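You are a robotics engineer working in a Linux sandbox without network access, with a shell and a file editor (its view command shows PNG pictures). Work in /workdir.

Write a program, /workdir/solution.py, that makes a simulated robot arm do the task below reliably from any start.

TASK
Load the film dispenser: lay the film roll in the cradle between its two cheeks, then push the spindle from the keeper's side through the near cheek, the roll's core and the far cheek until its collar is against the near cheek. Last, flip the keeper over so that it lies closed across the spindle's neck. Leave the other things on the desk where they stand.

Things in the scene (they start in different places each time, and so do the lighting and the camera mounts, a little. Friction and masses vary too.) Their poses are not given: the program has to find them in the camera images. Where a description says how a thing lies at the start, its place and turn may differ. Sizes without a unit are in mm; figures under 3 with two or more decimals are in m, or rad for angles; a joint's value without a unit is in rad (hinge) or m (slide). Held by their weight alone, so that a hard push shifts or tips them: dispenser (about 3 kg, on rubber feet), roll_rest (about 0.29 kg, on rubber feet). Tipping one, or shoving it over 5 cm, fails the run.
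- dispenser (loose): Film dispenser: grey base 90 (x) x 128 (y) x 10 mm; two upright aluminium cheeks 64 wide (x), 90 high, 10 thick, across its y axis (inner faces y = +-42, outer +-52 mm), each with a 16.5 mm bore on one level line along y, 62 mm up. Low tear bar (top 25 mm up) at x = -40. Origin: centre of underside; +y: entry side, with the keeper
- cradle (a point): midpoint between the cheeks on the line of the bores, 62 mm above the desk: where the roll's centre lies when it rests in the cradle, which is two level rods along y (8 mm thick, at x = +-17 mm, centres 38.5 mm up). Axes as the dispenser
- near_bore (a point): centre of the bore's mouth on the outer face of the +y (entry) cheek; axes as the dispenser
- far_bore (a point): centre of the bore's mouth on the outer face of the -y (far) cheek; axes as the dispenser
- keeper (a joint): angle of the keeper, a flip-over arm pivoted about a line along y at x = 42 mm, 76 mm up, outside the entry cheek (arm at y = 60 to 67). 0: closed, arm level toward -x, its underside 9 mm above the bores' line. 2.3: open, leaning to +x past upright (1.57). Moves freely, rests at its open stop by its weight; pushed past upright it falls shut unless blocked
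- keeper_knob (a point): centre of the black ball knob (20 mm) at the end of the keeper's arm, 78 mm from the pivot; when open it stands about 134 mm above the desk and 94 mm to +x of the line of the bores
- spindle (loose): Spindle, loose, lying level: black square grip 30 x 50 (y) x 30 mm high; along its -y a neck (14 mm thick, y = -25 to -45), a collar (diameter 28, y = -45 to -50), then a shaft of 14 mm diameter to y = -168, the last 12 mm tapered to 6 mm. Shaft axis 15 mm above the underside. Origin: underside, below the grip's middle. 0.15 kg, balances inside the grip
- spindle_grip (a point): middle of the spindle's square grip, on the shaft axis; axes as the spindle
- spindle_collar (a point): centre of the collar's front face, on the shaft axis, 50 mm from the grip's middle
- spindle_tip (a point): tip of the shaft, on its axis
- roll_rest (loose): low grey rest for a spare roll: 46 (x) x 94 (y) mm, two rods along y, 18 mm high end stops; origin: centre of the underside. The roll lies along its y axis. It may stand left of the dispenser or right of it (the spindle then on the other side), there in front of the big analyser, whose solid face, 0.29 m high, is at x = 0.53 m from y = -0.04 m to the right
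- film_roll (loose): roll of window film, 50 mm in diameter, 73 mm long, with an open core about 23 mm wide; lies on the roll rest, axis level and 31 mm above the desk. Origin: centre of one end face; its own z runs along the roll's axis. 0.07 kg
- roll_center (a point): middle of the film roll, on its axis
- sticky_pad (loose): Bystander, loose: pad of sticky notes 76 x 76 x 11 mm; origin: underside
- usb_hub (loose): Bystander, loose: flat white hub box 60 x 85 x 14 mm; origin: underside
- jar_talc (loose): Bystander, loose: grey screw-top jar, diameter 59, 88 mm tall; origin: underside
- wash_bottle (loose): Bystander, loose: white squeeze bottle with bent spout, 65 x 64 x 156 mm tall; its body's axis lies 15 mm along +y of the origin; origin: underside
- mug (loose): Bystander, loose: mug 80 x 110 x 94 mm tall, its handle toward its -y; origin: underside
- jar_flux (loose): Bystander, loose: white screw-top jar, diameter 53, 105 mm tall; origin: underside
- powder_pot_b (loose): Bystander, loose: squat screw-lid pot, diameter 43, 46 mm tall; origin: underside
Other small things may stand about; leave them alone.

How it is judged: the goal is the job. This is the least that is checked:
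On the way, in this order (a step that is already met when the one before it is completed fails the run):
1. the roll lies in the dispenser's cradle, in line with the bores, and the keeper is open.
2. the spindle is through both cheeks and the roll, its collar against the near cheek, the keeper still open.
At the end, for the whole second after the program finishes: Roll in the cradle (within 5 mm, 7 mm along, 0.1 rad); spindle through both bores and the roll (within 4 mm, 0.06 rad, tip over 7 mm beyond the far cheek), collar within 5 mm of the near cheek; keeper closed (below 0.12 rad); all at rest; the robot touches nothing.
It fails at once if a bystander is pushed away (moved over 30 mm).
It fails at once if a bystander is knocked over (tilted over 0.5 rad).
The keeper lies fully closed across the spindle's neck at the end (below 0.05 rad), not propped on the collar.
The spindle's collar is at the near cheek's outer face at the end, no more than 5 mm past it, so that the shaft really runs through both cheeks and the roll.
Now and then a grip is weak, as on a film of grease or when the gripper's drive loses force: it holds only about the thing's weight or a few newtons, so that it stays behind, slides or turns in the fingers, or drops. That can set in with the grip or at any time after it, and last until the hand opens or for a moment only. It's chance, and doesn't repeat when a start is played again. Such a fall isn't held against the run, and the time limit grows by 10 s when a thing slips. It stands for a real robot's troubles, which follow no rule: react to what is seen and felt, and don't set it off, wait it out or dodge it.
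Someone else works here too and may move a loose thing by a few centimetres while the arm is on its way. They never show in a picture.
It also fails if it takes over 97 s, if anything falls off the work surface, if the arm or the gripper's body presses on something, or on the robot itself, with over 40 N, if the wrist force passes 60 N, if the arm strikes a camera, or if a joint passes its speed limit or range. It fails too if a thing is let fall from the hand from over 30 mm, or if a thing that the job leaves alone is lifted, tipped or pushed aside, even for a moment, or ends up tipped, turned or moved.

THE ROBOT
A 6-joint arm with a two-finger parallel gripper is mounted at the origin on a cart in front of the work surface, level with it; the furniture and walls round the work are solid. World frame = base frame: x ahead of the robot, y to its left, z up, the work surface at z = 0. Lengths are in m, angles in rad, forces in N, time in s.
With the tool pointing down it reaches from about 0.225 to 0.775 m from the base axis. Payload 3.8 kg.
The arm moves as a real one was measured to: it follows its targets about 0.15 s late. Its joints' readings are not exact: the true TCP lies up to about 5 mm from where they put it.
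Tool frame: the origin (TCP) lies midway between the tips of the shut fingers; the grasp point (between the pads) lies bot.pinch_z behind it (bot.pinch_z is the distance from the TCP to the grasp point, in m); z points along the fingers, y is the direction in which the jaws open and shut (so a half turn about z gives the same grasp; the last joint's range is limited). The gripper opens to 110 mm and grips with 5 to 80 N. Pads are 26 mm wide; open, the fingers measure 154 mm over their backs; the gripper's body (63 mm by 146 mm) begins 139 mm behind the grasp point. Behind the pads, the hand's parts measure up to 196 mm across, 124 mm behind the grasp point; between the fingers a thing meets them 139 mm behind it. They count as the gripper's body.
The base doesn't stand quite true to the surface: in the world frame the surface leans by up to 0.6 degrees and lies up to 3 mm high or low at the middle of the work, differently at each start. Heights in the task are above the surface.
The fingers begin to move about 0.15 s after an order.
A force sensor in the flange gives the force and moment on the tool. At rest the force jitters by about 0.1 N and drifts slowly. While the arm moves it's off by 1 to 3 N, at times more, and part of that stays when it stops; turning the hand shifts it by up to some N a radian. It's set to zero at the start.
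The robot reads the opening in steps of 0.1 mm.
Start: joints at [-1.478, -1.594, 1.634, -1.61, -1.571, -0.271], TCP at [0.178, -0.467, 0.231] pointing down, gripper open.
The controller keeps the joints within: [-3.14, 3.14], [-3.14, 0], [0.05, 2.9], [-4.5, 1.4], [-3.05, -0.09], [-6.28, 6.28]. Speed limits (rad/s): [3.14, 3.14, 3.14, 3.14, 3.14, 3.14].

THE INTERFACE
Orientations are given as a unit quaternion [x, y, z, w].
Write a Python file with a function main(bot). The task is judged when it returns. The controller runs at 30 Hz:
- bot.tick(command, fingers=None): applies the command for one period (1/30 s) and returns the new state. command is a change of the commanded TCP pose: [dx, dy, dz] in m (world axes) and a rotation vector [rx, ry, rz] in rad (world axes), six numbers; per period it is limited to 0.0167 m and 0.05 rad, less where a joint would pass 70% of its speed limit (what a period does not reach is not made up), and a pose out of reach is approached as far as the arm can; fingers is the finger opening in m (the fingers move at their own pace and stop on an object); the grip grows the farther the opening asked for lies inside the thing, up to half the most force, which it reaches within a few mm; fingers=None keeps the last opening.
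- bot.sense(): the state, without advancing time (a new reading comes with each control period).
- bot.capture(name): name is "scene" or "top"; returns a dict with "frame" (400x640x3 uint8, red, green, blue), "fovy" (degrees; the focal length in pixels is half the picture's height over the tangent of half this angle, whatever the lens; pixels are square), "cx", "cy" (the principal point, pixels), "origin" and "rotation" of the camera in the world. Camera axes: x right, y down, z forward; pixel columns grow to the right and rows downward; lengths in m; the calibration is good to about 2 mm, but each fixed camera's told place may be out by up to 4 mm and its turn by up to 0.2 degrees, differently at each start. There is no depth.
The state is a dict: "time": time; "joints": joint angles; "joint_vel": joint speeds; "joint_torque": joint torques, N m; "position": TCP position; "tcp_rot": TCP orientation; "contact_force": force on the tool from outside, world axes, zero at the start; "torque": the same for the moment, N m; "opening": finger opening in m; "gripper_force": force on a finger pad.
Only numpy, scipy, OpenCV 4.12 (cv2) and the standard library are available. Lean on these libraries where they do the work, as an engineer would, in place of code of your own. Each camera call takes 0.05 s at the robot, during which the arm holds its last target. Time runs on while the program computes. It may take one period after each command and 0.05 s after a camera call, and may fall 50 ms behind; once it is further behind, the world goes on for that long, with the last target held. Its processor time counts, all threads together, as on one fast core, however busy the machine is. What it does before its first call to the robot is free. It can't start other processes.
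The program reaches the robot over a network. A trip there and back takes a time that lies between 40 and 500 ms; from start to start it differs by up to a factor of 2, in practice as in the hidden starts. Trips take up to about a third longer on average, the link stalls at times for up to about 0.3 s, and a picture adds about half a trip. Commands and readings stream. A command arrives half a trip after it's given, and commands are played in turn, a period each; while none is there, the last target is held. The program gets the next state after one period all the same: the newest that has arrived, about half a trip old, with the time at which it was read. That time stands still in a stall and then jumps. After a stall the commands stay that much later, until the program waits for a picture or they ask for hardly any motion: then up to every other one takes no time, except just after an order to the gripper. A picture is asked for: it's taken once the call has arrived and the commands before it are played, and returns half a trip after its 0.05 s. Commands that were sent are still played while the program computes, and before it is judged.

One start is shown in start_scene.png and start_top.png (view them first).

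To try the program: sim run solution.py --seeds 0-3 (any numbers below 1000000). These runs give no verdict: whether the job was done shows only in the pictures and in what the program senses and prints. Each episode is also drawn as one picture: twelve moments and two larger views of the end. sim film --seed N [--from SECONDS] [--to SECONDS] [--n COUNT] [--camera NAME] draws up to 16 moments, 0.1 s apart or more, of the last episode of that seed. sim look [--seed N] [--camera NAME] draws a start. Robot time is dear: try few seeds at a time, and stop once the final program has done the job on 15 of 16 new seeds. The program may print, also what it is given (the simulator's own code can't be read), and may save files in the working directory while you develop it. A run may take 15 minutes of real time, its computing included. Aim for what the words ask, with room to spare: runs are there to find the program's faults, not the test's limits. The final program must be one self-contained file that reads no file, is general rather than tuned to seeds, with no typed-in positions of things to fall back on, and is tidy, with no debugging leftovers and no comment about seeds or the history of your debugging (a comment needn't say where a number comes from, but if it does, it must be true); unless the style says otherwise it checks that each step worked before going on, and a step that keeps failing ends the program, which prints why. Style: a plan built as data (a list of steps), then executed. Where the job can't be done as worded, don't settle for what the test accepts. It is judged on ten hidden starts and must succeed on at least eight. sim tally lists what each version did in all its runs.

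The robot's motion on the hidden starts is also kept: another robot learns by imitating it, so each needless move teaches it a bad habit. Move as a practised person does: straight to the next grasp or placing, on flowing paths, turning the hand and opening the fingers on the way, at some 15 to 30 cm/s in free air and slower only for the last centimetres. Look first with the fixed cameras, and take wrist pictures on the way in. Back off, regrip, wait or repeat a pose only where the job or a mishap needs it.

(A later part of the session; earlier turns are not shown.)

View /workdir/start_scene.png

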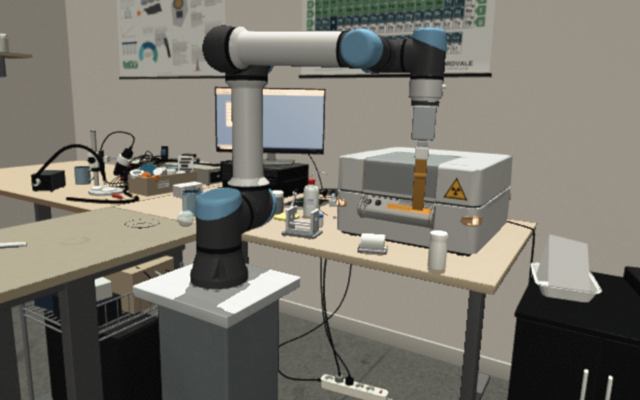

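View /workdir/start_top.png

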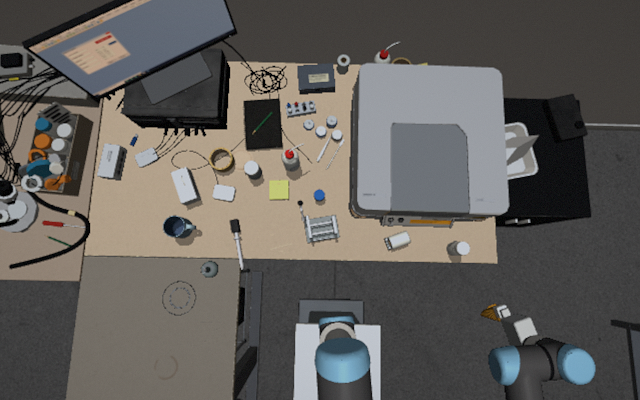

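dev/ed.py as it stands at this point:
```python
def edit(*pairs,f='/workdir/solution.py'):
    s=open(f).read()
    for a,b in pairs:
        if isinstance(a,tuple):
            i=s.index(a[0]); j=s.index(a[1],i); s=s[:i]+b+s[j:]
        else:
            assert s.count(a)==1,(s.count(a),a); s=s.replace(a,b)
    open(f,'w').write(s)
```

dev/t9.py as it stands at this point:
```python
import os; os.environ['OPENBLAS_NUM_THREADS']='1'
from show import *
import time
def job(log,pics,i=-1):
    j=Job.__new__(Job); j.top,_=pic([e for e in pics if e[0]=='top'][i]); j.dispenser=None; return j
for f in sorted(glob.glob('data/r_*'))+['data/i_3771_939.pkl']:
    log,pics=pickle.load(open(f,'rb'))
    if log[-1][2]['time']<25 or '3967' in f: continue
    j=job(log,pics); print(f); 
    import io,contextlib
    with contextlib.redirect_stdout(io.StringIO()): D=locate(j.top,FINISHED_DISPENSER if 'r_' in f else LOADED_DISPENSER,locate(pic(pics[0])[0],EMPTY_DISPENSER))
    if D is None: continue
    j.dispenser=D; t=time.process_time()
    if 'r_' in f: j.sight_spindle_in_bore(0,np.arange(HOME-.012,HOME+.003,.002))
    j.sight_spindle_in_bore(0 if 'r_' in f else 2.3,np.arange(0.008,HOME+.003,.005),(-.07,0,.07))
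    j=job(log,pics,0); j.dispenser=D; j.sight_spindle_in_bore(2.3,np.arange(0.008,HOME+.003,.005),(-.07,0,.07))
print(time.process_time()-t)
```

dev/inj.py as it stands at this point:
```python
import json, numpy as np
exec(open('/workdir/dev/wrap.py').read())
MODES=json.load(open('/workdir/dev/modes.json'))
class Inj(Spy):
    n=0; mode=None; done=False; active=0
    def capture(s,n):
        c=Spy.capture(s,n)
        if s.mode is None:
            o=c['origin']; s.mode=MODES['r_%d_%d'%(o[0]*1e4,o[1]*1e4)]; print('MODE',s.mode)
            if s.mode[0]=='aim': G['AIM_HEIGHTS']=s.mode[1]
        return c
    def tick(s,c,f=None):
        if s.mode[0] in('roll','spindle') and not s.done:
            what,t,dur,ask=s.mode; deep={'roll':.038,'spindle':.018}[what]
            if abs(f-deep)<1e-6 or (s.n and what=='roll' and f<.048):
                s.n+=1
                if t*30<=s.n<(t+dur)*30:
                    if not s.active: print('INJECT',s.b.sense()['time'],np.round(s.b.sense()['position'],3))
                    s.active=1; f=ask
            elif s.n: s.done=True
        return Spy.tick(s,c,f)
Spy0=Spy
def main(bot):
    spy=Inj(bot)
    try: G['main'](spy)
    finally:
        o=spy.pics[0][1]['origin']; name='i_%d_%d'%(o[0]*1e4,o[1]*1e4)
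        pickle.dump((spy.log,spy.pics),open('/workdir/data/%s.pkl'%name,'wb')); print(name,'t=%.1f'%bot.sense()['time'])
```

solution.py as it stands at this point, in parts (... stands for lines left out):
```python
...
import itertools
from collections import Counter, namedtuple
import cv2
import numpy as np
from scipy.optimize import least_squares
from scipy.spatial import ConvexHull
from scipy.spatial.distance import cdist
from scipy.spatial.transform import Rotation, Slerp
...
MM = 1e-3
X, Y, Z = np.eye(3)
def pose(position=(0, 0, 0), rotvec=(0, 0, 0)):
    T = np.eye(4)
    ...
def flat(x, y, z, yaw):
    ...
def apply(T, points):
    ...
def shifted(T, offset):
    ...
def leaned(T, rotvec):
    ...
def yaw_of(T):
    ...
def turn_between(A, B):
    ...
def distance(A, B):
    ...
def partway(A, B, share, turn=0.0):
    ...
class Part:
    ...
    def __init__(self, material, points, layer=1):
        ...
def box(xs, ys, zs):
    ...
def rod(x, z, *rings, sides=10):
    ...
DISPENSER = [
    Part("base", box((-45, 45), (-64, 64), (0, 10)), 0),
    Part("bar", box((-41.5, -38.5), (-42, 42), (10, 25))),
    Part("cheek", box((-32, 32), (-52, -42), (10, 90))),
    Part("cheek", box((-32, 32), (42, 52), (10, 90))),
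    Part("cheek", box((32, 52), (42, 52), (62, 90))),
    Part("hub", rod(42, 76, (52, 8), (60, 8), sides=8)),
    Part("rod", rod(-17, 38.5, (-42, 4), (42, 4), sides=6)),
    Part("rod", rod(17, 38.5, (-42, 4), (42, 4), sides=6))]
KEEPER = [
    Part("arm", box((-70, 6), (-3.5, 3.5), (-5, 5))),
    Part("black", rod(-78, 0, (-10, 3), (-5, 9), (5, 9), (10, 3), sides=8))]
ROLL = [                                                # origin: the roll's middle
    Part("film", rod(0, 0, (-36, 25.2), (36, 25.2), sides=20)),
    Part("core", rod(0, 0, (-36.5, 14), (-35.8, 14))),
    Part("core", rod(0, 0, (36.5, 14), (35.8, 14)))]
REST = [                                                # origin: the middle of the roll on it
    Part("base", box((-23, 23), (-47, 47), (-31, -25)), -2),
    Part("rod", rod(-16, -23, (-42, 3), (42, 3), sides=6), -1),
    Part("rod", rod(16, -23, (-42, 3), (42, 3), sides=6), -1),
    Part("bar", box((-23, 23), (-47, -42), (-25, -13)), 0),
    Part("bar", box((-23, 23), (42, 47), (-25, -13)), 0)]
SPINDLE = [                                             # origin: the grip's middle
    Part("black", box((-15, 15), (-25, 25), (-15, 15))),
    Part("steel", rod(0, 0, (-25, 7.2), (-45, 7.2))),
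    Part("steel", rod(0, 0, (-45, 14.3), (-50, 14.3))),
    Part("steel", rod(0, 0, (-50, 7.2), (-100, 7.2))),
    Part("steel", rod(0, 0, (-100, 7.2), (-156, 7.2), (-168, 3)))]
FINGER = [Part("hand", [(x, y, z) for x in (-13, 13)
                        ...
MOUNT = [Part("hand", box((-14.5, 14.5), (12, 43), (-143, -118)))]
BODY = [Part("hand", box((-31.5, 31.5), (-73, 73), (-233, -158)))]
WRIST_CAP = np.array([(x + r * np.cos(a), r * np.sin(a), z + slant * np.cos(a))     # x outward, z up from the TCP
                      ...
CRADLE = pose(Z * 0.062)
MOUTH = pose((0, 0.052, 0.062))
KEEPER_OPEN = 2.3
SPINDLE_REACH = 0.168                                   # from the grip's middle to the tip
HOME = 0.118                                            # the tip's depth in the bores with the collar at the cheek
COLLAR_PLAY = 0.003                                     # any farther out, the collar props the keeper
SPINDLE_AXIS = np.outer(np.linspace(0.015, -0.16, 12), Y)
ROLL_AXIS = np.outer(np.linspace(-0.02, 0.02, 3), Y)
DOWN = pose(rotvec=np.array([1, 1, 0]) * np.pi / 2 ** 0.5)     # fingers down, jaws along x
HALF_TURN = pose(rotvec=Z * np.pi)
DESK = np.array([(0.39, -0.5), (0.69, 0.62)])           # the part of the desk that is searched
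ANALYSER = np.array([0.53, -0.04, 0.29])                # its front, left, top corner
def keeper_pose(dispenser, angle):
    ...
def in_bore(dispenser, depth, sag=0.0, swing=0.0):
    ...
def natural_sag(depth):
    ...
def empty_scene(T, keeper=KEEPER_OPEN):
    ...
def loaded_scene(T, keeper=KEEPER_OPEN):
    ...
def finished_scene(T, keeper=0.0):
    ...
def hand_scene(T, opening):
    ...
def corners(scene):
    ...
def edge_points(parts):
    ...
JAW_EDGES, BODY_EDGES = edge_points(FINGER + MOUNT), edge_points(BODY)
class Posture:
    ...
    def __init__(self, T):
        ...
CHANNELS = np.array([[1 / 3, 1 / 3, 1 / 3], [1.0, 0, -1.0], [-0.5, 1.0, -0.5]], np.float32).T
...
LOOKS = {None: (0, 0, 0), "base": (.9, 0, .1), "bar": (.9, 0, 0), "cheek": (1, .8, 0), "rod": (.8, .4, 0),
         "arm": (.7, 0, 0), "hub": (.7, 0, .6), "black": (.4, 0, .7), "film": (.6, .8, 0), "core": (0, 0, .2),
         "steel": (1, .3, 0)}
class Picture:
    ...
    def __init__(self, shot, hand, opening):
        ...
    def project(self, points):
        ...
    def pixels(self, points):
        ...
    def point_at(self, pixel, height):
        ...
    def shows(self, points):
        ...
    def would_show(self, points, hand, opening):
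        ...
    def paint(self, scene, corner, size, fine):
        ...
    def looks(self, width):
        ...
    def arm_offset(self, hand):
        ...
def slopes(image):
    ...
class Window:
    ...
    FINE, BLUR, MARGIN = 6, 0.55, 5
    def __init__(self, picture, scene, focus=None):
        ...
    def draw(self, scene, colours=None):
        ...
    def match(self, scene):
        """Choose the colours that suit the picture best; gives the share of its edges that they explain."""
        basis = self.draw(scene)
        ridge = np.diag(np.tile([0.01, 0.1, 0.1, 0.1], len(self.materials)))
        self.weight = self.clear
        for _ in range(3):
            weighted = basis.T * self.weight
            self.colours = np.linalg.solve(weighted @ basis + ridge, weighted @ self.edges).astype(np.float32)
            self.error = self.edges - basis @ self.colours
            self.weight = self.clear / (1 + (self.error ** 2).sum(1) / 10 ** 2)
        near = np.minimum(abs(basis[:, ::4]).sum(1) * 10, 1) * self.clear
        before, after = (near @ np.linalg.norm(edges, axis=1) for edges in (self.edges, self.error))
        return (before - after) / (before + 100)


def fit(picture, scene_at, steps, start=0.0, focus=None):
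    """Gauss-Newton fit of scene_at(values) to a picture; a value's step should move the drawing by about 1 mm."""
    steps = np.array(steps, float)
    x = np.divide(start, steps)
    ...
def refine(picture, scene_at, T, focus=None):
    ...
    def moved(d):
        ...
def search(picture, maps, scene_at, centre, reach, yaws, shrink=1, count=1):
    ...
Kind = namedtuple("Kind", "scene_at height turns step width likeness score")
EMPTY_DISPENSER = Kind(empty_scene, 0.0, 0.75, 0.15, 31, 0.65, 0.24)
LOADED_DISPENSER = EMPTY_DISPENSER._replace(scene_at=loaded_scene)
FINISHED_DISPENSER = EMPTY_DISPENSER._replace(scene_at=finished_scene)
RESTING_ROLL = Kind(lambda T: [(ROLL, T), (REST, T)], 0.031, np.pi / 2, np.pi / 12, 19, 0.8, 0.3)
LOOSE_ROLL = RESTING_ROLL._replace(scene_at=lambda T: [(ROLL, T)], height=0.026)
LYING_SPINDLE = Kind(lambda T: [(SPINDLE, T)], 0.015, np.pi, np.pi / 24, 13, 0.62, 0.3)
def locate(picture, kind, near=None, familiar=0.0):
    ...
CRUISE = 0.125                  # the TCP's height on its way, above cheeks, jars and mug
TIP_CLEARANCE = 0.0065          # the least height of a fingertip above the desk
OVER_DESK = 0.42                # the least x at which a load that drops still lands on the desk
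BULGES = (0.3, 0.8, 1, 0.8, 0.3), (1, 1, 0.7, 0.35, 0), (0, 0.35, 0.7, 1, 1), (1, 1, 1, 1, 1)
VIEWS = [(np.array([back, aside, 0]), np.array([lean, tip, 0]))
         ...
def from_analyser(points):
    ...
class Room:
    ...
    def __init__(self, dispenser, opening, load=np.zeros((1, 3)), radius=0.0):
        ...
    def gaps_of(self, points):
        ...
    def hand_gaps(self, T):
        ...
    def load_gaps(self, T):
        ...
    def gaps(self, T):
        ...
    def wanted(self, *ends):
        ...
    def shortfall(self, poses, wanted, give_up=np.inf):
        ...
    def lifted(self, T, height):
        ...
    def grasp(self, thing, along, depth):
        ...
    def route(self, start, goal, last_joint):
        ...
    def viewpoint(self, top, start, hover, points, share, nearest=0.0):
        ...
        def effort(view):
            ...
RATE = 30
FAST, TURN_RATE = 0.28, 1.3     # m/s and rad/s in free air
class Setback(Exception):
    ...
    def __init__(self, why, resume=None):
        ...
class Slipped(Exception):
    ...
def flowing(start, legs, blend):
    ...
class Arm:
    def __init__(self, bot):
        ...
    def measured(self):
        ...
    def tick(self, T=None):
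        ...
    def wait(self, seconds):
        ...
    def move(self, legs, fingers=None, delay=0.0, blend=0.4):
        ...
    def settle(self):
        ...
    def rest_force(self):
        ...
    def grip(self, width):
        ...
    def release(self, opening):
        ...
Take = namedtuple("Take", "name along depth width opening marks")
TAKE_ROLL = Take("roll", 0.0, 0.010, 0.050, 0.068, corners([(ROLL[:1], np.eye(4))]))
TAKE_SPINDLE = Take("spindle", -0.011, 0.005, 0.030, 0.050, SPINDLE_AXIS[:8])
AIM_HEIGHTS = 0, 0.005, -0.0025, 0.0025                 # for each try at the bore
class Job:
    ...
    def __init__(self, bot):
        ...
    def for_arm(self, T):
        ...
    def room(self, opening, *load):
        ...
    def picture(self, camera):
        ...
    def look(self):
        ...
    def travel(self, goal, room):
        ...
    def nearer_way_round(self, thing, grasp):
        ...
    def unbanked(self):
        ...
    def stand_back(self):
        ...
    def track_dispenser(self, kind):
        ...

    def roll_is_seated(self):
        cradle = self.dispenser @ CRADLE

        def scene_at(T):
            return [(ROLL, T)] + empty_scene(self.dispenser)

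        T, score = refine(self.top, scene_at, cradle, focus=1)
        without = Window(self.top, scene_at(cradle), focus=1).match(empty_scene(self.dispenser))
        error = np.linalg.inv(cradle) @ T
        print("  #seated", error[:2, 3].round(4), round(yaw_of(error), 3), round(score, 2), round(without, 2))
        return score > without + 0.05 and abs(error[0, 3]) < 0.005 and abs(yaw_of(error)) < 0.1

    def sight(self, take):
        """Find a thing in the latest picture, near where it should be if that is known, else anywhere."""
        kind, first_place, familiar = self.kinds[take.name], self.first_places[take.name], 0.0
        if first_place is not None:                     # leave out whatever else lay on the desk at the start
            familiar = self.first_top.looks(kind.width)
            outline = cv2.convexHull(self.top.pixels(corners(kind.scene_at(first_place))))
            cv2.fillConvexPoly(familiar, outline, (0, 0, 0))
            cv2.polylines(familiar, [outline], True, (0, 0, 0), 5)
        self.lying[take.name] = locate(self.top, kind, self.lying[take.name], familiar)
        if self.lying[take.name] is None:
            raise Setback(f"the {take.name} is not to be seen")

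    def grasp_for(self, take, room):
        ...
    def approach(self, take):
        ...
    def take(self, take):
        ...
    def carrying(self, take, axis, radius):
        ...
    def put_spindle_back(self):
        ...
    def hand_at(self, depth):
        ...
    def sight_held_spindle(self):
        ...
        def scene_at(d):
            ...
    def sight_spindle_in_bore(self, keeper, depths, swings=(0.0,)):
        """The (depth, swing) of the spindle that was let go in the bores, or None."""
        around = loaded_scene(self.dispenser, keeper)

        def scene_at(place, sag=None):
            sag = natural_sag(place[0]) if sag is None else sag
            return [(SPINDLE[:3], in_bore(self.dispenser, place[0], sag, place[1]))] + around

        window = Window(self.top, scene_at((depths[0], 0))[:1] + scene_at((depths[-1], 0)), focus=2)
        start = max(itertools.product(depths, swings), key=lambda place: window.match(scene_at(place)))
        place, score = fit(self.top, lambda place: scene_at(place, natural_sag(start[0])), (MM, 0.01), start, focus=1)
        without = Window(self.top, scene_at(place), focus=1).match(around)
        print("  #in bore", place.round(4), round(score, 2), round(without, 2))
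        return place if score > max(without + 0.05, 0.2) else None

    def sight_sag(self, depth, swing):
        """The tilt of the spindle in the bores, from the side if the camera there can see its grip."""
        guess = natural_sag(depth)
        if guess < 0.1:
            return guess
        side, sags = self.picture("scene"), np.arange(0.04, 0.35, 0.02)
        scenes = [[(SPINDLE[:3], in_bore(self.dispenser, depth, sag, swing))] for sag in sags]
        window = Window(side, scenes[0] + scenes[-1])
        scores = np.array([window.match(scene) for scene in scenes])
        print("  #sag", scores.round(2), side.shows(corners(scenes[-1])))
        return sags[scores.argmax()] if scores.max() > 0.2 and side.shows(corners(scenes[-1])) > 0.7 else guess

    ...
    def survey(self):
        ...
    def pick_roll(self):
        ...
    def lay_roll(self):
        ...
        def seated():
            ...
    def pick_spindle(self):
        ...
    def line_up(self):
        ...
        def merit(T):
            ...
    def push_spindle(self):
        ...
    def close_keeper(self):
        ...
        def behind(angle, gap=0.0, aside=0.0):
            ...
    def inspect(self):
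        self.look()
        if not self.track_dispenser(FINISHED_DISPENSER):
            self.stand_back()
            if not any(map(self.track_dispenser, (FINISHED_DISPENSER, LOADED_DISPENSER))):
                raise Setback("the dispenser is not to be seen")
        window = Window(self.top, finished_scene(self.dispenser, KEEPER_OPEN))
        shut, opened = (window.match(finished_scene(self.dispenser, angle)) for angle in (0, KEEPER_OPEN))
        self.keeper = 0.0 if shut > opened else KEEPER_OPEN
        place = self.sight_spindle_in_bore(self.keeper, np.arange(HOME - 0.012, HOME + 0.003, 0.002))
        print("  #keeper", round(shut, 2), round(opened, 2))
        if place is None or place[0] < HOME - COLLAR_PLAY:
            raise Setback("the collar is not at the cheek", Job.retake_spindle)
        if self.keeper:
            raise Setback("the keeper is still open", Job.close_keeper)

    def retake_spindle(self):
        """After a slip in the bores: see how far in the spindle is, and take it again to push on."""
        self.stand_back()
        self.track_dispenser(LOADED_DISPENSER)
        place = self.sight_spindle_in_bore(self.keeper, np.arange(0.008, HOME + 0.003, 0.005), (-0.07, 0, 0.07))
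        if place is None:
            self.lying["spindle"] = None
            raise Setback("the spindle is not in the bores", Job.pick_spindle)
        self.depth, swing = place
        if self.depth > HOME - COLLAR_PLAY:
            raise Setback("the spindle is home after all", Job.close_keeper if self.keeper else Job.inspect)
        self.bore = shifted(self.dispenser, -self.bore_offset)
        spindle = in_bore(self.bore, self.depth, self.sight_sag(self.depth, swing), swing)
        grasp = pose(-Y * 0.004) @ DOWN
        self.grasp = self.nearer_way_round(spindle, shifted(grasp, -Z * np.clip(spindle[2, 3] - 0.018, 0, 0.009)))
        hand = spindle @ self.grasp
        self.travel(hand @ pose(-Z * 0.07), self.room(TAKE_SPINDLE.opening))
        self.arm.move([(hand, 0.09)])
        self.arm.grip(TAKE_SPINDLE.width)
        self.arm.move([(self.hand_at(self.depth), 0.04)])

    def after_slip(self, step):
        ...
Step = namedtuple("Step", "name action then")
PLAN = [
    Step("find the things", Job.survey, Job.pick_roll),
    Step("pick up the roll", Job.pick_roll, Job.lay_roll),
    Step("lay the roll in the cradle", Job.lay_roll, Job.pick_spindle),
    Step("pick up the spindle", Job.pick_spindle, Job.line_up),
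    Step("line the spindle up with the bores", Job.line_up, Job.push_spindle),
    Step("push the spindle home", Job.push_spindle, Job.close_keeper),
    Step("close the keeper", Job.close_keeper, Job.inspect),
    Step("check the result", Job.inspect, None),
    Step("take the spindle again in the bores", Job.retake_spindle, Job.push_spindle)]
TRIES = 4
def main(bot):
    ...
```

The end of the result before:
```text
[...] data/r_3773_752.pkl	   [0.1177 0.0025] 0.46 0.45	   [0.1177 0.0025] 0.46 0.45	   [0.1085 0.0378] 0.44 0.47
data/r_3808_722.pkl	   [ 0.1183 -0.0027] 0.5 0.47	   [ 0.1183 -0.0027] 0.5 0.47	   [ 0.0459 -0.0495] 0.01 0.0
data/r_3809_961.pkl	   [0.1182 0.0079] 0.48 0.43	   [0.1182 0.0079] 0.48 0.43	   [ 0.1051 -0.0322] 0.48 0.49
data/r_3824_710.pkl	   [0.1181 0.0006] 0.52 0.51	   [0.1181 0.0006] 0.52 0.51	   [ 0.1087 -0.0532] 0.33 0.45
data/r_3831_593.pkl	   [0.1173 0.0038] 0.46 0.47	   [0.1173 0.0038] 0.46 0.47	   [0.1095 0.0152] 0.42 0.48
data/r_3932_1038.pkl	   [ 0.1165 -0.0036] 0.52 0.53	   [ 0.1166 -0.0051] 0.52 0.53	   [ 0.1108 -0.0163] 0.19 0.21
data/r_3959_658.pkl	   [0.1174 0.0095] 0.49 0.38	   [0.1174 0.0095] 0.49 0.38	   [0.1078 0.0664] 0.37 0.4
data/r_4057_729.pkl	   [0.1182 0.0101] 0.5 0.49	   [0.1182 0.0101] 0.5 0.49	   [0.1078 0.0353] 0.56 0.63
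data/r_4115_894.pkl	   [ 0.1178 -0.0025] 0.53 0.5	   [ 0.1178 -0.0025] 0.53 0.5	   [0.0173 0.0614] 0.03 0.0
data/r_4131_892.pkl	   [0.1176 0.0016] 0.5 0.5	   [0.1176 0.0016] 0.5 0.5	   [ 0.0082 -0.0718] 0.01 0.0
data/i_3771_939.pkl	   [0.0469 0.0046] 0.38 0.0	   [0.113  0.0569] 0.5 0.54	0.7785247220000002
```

```bash
cd /workdir; python3 - <<'E'
import sys; sys.path.insert(0,'dev')
from ed import edit
edit(
('''        return (before - after) / (before + 100)
''','''        return (before - after) / (before + 100)

    def misfit(self, scene):
        """What a scene leaves unexplained in the whole window, for choosing between scenes."""
        self.match(scene)
        return self.clear @ np.linalg.norm(self.error, axis=1) + 1
'''),
(('        start = max(itertools.product(depths','    def sight_sag'),'''        start = min(itertools.product(depths, swings), key=lambda place: window.misfit(scene_at(place)))
        place, _ = fit(self.top, lambda place: scene_at(place, natural_sag(start[0])), (MM, 0.01), start, focus=1)
        window = Window(self.top, scene_at(place), focus=1)
        print("  #in bore", place.round(4), round(window.misfit(scene_at(place)) / window.misfit(around), 2))
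        return place if window.misfit(scene_at(place)) < 0.88 * window.misfit(around) else None

'''),
(('        T, score = refine(self.top, scene_at, cradle, focus=1)','    def sight(self'),'''        T, _ = refine(self.top, scene_at, cradle, focus=1)
        window, error = Window(self.top, scene_at(cradle), focus=1), np.linalg.inv(cradle) @ T
        there = window.misfit(scene_at(T)) < 0.93 * window.misfit(empty_scene(self.dispenser))
        print("  #seated", error[:2, 3].round(4), round(yaw_of(error), 3), round(window.misfit(scene_at(T)) / window.misfit(empty_scene(self.dispenser)), 2))
        return there and abs(error[0, 3]) < 0.005 and abs(yaw_of(error)) < 0.1

'''),
(('        window = Window(self.top, finished_scene(self.dispenser, KEEPER_OPEN))','        place = self.sight'),'''        window = Window(self.top, finished_scene(self.dispenser, KEEPER_OPEN))
        shut, opened = (window.misfit(finished_scene(self.dispenser, angle)) for angle in (0, KEEPER_OPEN))
        self.keeper = 0.0 if shut < opened else KEEPER_OPEN
'''),
('round(shut, 2), round(opened, 2))','round(shut / opened, 2))'),
)
E
sed -i 's/^print(time/    j.roll_is_seated(); j=job(log,pics); j.dispenser=D; j.roll_is_seated()\nprint(time/' dev/t9.py
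python3 dev/t9.py | sed 's/#in bore//g; s/#seated//' | tr '\n' ' ' | sed 's/data/\ndata/g'
```

```text

data/r_3588_570.pkl    [0.1182 0.0227] 0.75    [0.1182 0.0227] 0.75    [ 0.1076 -0.0048] 0.99    [-0.0016  0.0032] 0.006 1.14    [-0.0001 -0.0016] -0.015 0.88 
data/r_3684_1040.pkl    [ 0.1181 -0.0026] 0.8    [ 0.1181 -0.0026] 0.8    [ 0.1079 -0.0664] 0.98    [-0.0003 -0.0022] -0.027 1.08    [-0.0003  0.0002] 0.006 0.81 
data/r_3733_864.pkl    [0.1168 0.0023] 0.77    [0.117  0.0021] 0.77    [0.1157 0.0954] 0.92    [-0.0014 -0.0031] 0.106 0.97    [-0.001  -0.0015] 0.012 0.8 
data/r_3771_939.pkl    [0.1178 0.0038] 0.84    [0.1178 0.0038] 0.84    [0.1096 0.0138] 0.98    [-0.0033 -0.0016] 0.015 1.09    [ 0.0003 -0.0016] 0.002 0.79 
data/r_3773_752.pkl    [0.1177 0.0025] 0.8    [0.1177 0.0025] 0.8    [0.1087 0.0182] 0.96    [-0.0013 -0.0012] -0.014 1.12    [-0.0005 -0.0021] -0.012 0.83 
data/r_3808_722.pkl    [ 0.1183 -0.0027] 0.79    [ 0.1183 -0.0027] 0.79    [0.1093 0.0641] 0.99    [-0.0006 -0.0002] 0.017 1.14    [-0.0019 -0.001 ] 0.01 0.81 
data/r_3809_961.pkl    [0.1182 0.0079] 0.79    [0.1182 0.0079] 0.79    [ 0.1051 -0.0322] 0.96    [-0.001  0.   ] -0.005 1.12    [-0.0011  0.0002] -0.006 0.88 
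data/r_3824_710.pkl    [0.1181 0.0006] 0.78    [0.1181 0.0006] 0.78    [ 0.0435 -0.0813] 0.95    [-0.0028 -0.0052] 0.022 1.13    [0.0003 0.0011] 0.024 0.82 
data/r_3831_593.pkl    [0.1173 0.0038] 0.87    [0.1173 0.0038] 0.87    [0.1095 0.0232] 0.99    [-0.0016 -0.0013] 0.005 1.08    [ 0.0018 -0.0024] 0.008 0.79 
data/r_3932_1038.pkl    [ 0.1165 -0.0036] 0.81    [ 0.1166 -0.0051] 0.81    [ 0.0037 -0.0772] 0.97    [-0.0003  0.0025] 0.01 1.07    [-0.0019 -0.0005] 0.008 0.78 
data/r_3959_658.pkl    [0.1174 0.0095] 0.77    [0.1174 0.0095] 0.77    [0.1078 0.0664] 0.97    [-0.0012 -0.0037] -0.022 1.09    [-0.0004 -0.004 ] 0.019 0.84 
data/r_4057_729.pkl    [0.1182 0.0101] 0.82    [0.1182 0.0101] 0.82    [0.1079 0.0329] 1.0    [ 0.0032 -0.0034] 0.019 1.01    [-0.     -0.0007] 0.012 0.74 
data/r_4115_894.pkl    [ 0.1178 -0.0025] 0.76    [ 0.1178 -0.0025] 0.76    [ 0.1104 -0.0367] 0.99    [ 0.0003 -0.0001] 0.009 1.07    [-0.0011 -0.0003] -0.016 0.82 
data/r_4131_892.pkl    [0.1176 0.0016] 0.85    [0.1176 0.0016] 0.85    [ 0.1037 -0.0916] 0.99    [-0.0014 -0.0006] -0.011 1.17    [ 0.0007 -0.0005] 0.008 0.76 
data/i_3771_939.pkl    [0.0469 0.0046] 0.83    [0.1098 0.0166] 0.98    [ 0.0036 -0.0035] 0.007 1.07    [0.0009 0.0024] -0.011 0.8 0.9360512629999995
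```

```bash
cd /workdir; python3 - <<'E'
import sys; sys.path.insert(0,'dev')
from ed import edit
edit(("< 0.88 * window","< 0.91 * window"),("< 0.93 * window","< 0.96 * window"),
('''        if place is None:
            self.lying["spindle"] = None
''','''        if place is None and not self.keeper:
            raise Setback("the spindle is not to be seen under the keeper", Job.inspect)
        if place is None:
            self.lying["spindle"] = None
'''))
E
cat > dev/modes.json <<'E'
{"r_3771_939":["spindle",7.6,30,0.0303],"r_3684_1040":["spindle",8.3,30,0.0303],"r_3831_593":["spindle",1.5,0.5,0.02999]}
E
sim run dev/inj.py --seeds 100,101,104 > /tmp/o1.txt; grep -v '#grasp 0.0 0.0\|#track' /tmp/o1.txt | awk '/^seed|MODE|peaks/{p=0;print;next} /INJECT/{p=1} p'
```

```text
seed 100: ran (47.56 s, 1.64 s of it while the program computed)
  peaks (forces smoothed over 0.04 s; joint_speed as a share of its limit): {'wrist_N': 12.86, 'joint_speed': 0.44}
    MODE ['spindle', 7.6, 30, 0.0303]
    INJECT 23.4667 [0.584 0.297 0.057]
      #d 51.5 [ 1.2  0.  -1.1] [ 0.3  0.  -0.1]
      #d 87.2 [ 0.1 -0.2  1.2] [ 0.3  0.  -0. ]
      #d 122.1 [-0.2  0.2  1.2] [0.3 0.  0.2]
      #d 124.1 [ 0.2 -0.2  1.4] [0.3 0.  0.4]
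      #d 126.1 [ 0.2 -0.1  1.3] [0.3 0.  0.5]
      #pushed 29.3 False 0.1284 0.1301 [0.1 0.1 0.9] [0.3 0.  0.7]
    push the spindle home: the collar was not felt to reach the cheek
      #look 31.6 [-0.5 -6.   0. ]
      #in bore [0.0454 0.0448] 0.79
      #sag [0.04 0.04 0.03 0.03 0.03 0.06 0.02 0.04 0.05 0.06 0.08 0.14 0.25 0.35
     0.32 0.2 ] 1.0
      #d 78.4 [0.2 2.  0.4] [-0. -0.  0.]
      #d 92.5 [-0.   1.5  0.6] [-0. -0.  0.]
      #d 98.7 [-0.8  1.3  0.9] [-0. -0.  0.]
      #d 104.3 [-0.2  1.2  1.3] [-0.  -0.   0.1]
      #d 109.9 [-1.1  1.5  1.8] [-0.  -0.   0.2]
      #d 114.5 [-1.   1.5  1.9] [-0.1 -0.   0.6]
      #d 116.9 [0.6 2.1 1.1] [-0.1 -0.   0.8]
      #d 118.9 [1.2 1.8 0.9] [-0.  -0.   0.8]
      #d 120.9 [1.6 1.8 0.9] [ 0.2 -0.   0.8]
      #d 122.9 [0.8 1.8 1. ] [ 0.3 -0.   0.8]
      #d 124.9 [0.3 2.1 2.1] [ 0.3 -0.   1.1]
      #d 126.9 [0.2 2.1 1.8] [ 0.3 -0.   1.4]
      #pushed 42.5 True 0.1247 0.1279 [0.6 5.  0.5] [ 0.3 -0.   1.5]
      #look 46.1 [ 0.6 -6.1  0. ]
      #in bore [0.1186 0.0063] 0.84
      #keeper 0.94
    The dispenser is loaded.
    i_3771_939 t=46.2
seed 101: ran (32.86 s, 1.47 s of it while the program computed)
  peaks (forces smoothed over 0.04 s; joint_speed as a share of its limit): {'wrist_N': 11.63, 'joint_speed': 0.39}
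    MODE ['spindle', 8.3, 30, 0.0303]
    INJECT 24.6833 [0.44  0.268 0.061]
      #pushed 27.8 True 0.1188 0.1213 [ 0.4  5.3 -1.1] [ 0.  0. -0.]
      #look 31.4 [ 1.2 -1.2  0. ]
      #in bore [ 0.1174 -0.0041] 0.78
      #keeper 0.91
    The dispenser is loaded.
    i_3684_1040 t=31.5
seed 104: ran (34.76 s, 1.48 s of it while the program computed)
  peaks (forces smoothed over 0.04 s; joint_speed as a share of its limit): {'wrist_N': 14.41, 'joint_speed': 0.39}
    MODE ['spindle', 1.5, 0.5, 0.02999]
    INJECT 14.7083 [0.532 0.442 0.099]
      #look 15.6 [-4.7 -3.7  0. ]
      #seated [ 0.0009 -0.0019] 0.025 0.78
      #held [1.2 3.2] 0.09 0.75 0.03
    line the spindle up with the bores: the thing has left the fingers
      #look 17.8 [-4.7 -3.6  0. ]
      #locate [0.5644 0.3289 0.015 ] -0.028 0.84 0.55 0.94 [1.53]
      #look 21.0 [-4.3 -7.   0. ]
      #seated [ 0.0008 -0.0019] 0.018 0.78
      #held [-2.  -0.9] 0.39 0.75 0.0279
      #d 33.8 [ 2.1  0.8 -0.2] [ 0.2 -0.   0. ]
      #d 50.8 [ 2.2  0.6 -0.5] [ 0.7 -0.   0. ]
      #d 68.4 [ 1.4  0.1 -0.2] [ 0.8 -0.   0. ]
      #d 112.4 [ 1.3  0.5 -0.4] [ 0.8 -0.   0. ]
      #d 115.8 [ 2.6  0.6 -0.4] [ 1.2 -0.   0. ]
      #d 117.8 [ 2.   0.5 -0.4] [ 1.6 -0.   0. ]
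      #d 119.7 [ 1.2  0.4 -0.4] [ 1.8 -0.   0. ]
      #pushed 29.8 True 0.12 0.1226 [ 1.1  5.4 -0.5] [ 1.9 -0.   0. ]
      #look 33.3 [-2.6 -2.1  0. ]
      #in bore [0.1176 0.0094] 0.88
      #keeper 0.94
    The dispenser is loaded.
    i_3831_593 t=33.4
seed 100 drawn, picture: /workdir/pics/film_48_100.png
seed 101 drawn, picture: /workdir/pics/film_48_101.png
seed 104 drawn, picture: /workdir/pics/film_48_104.png
```

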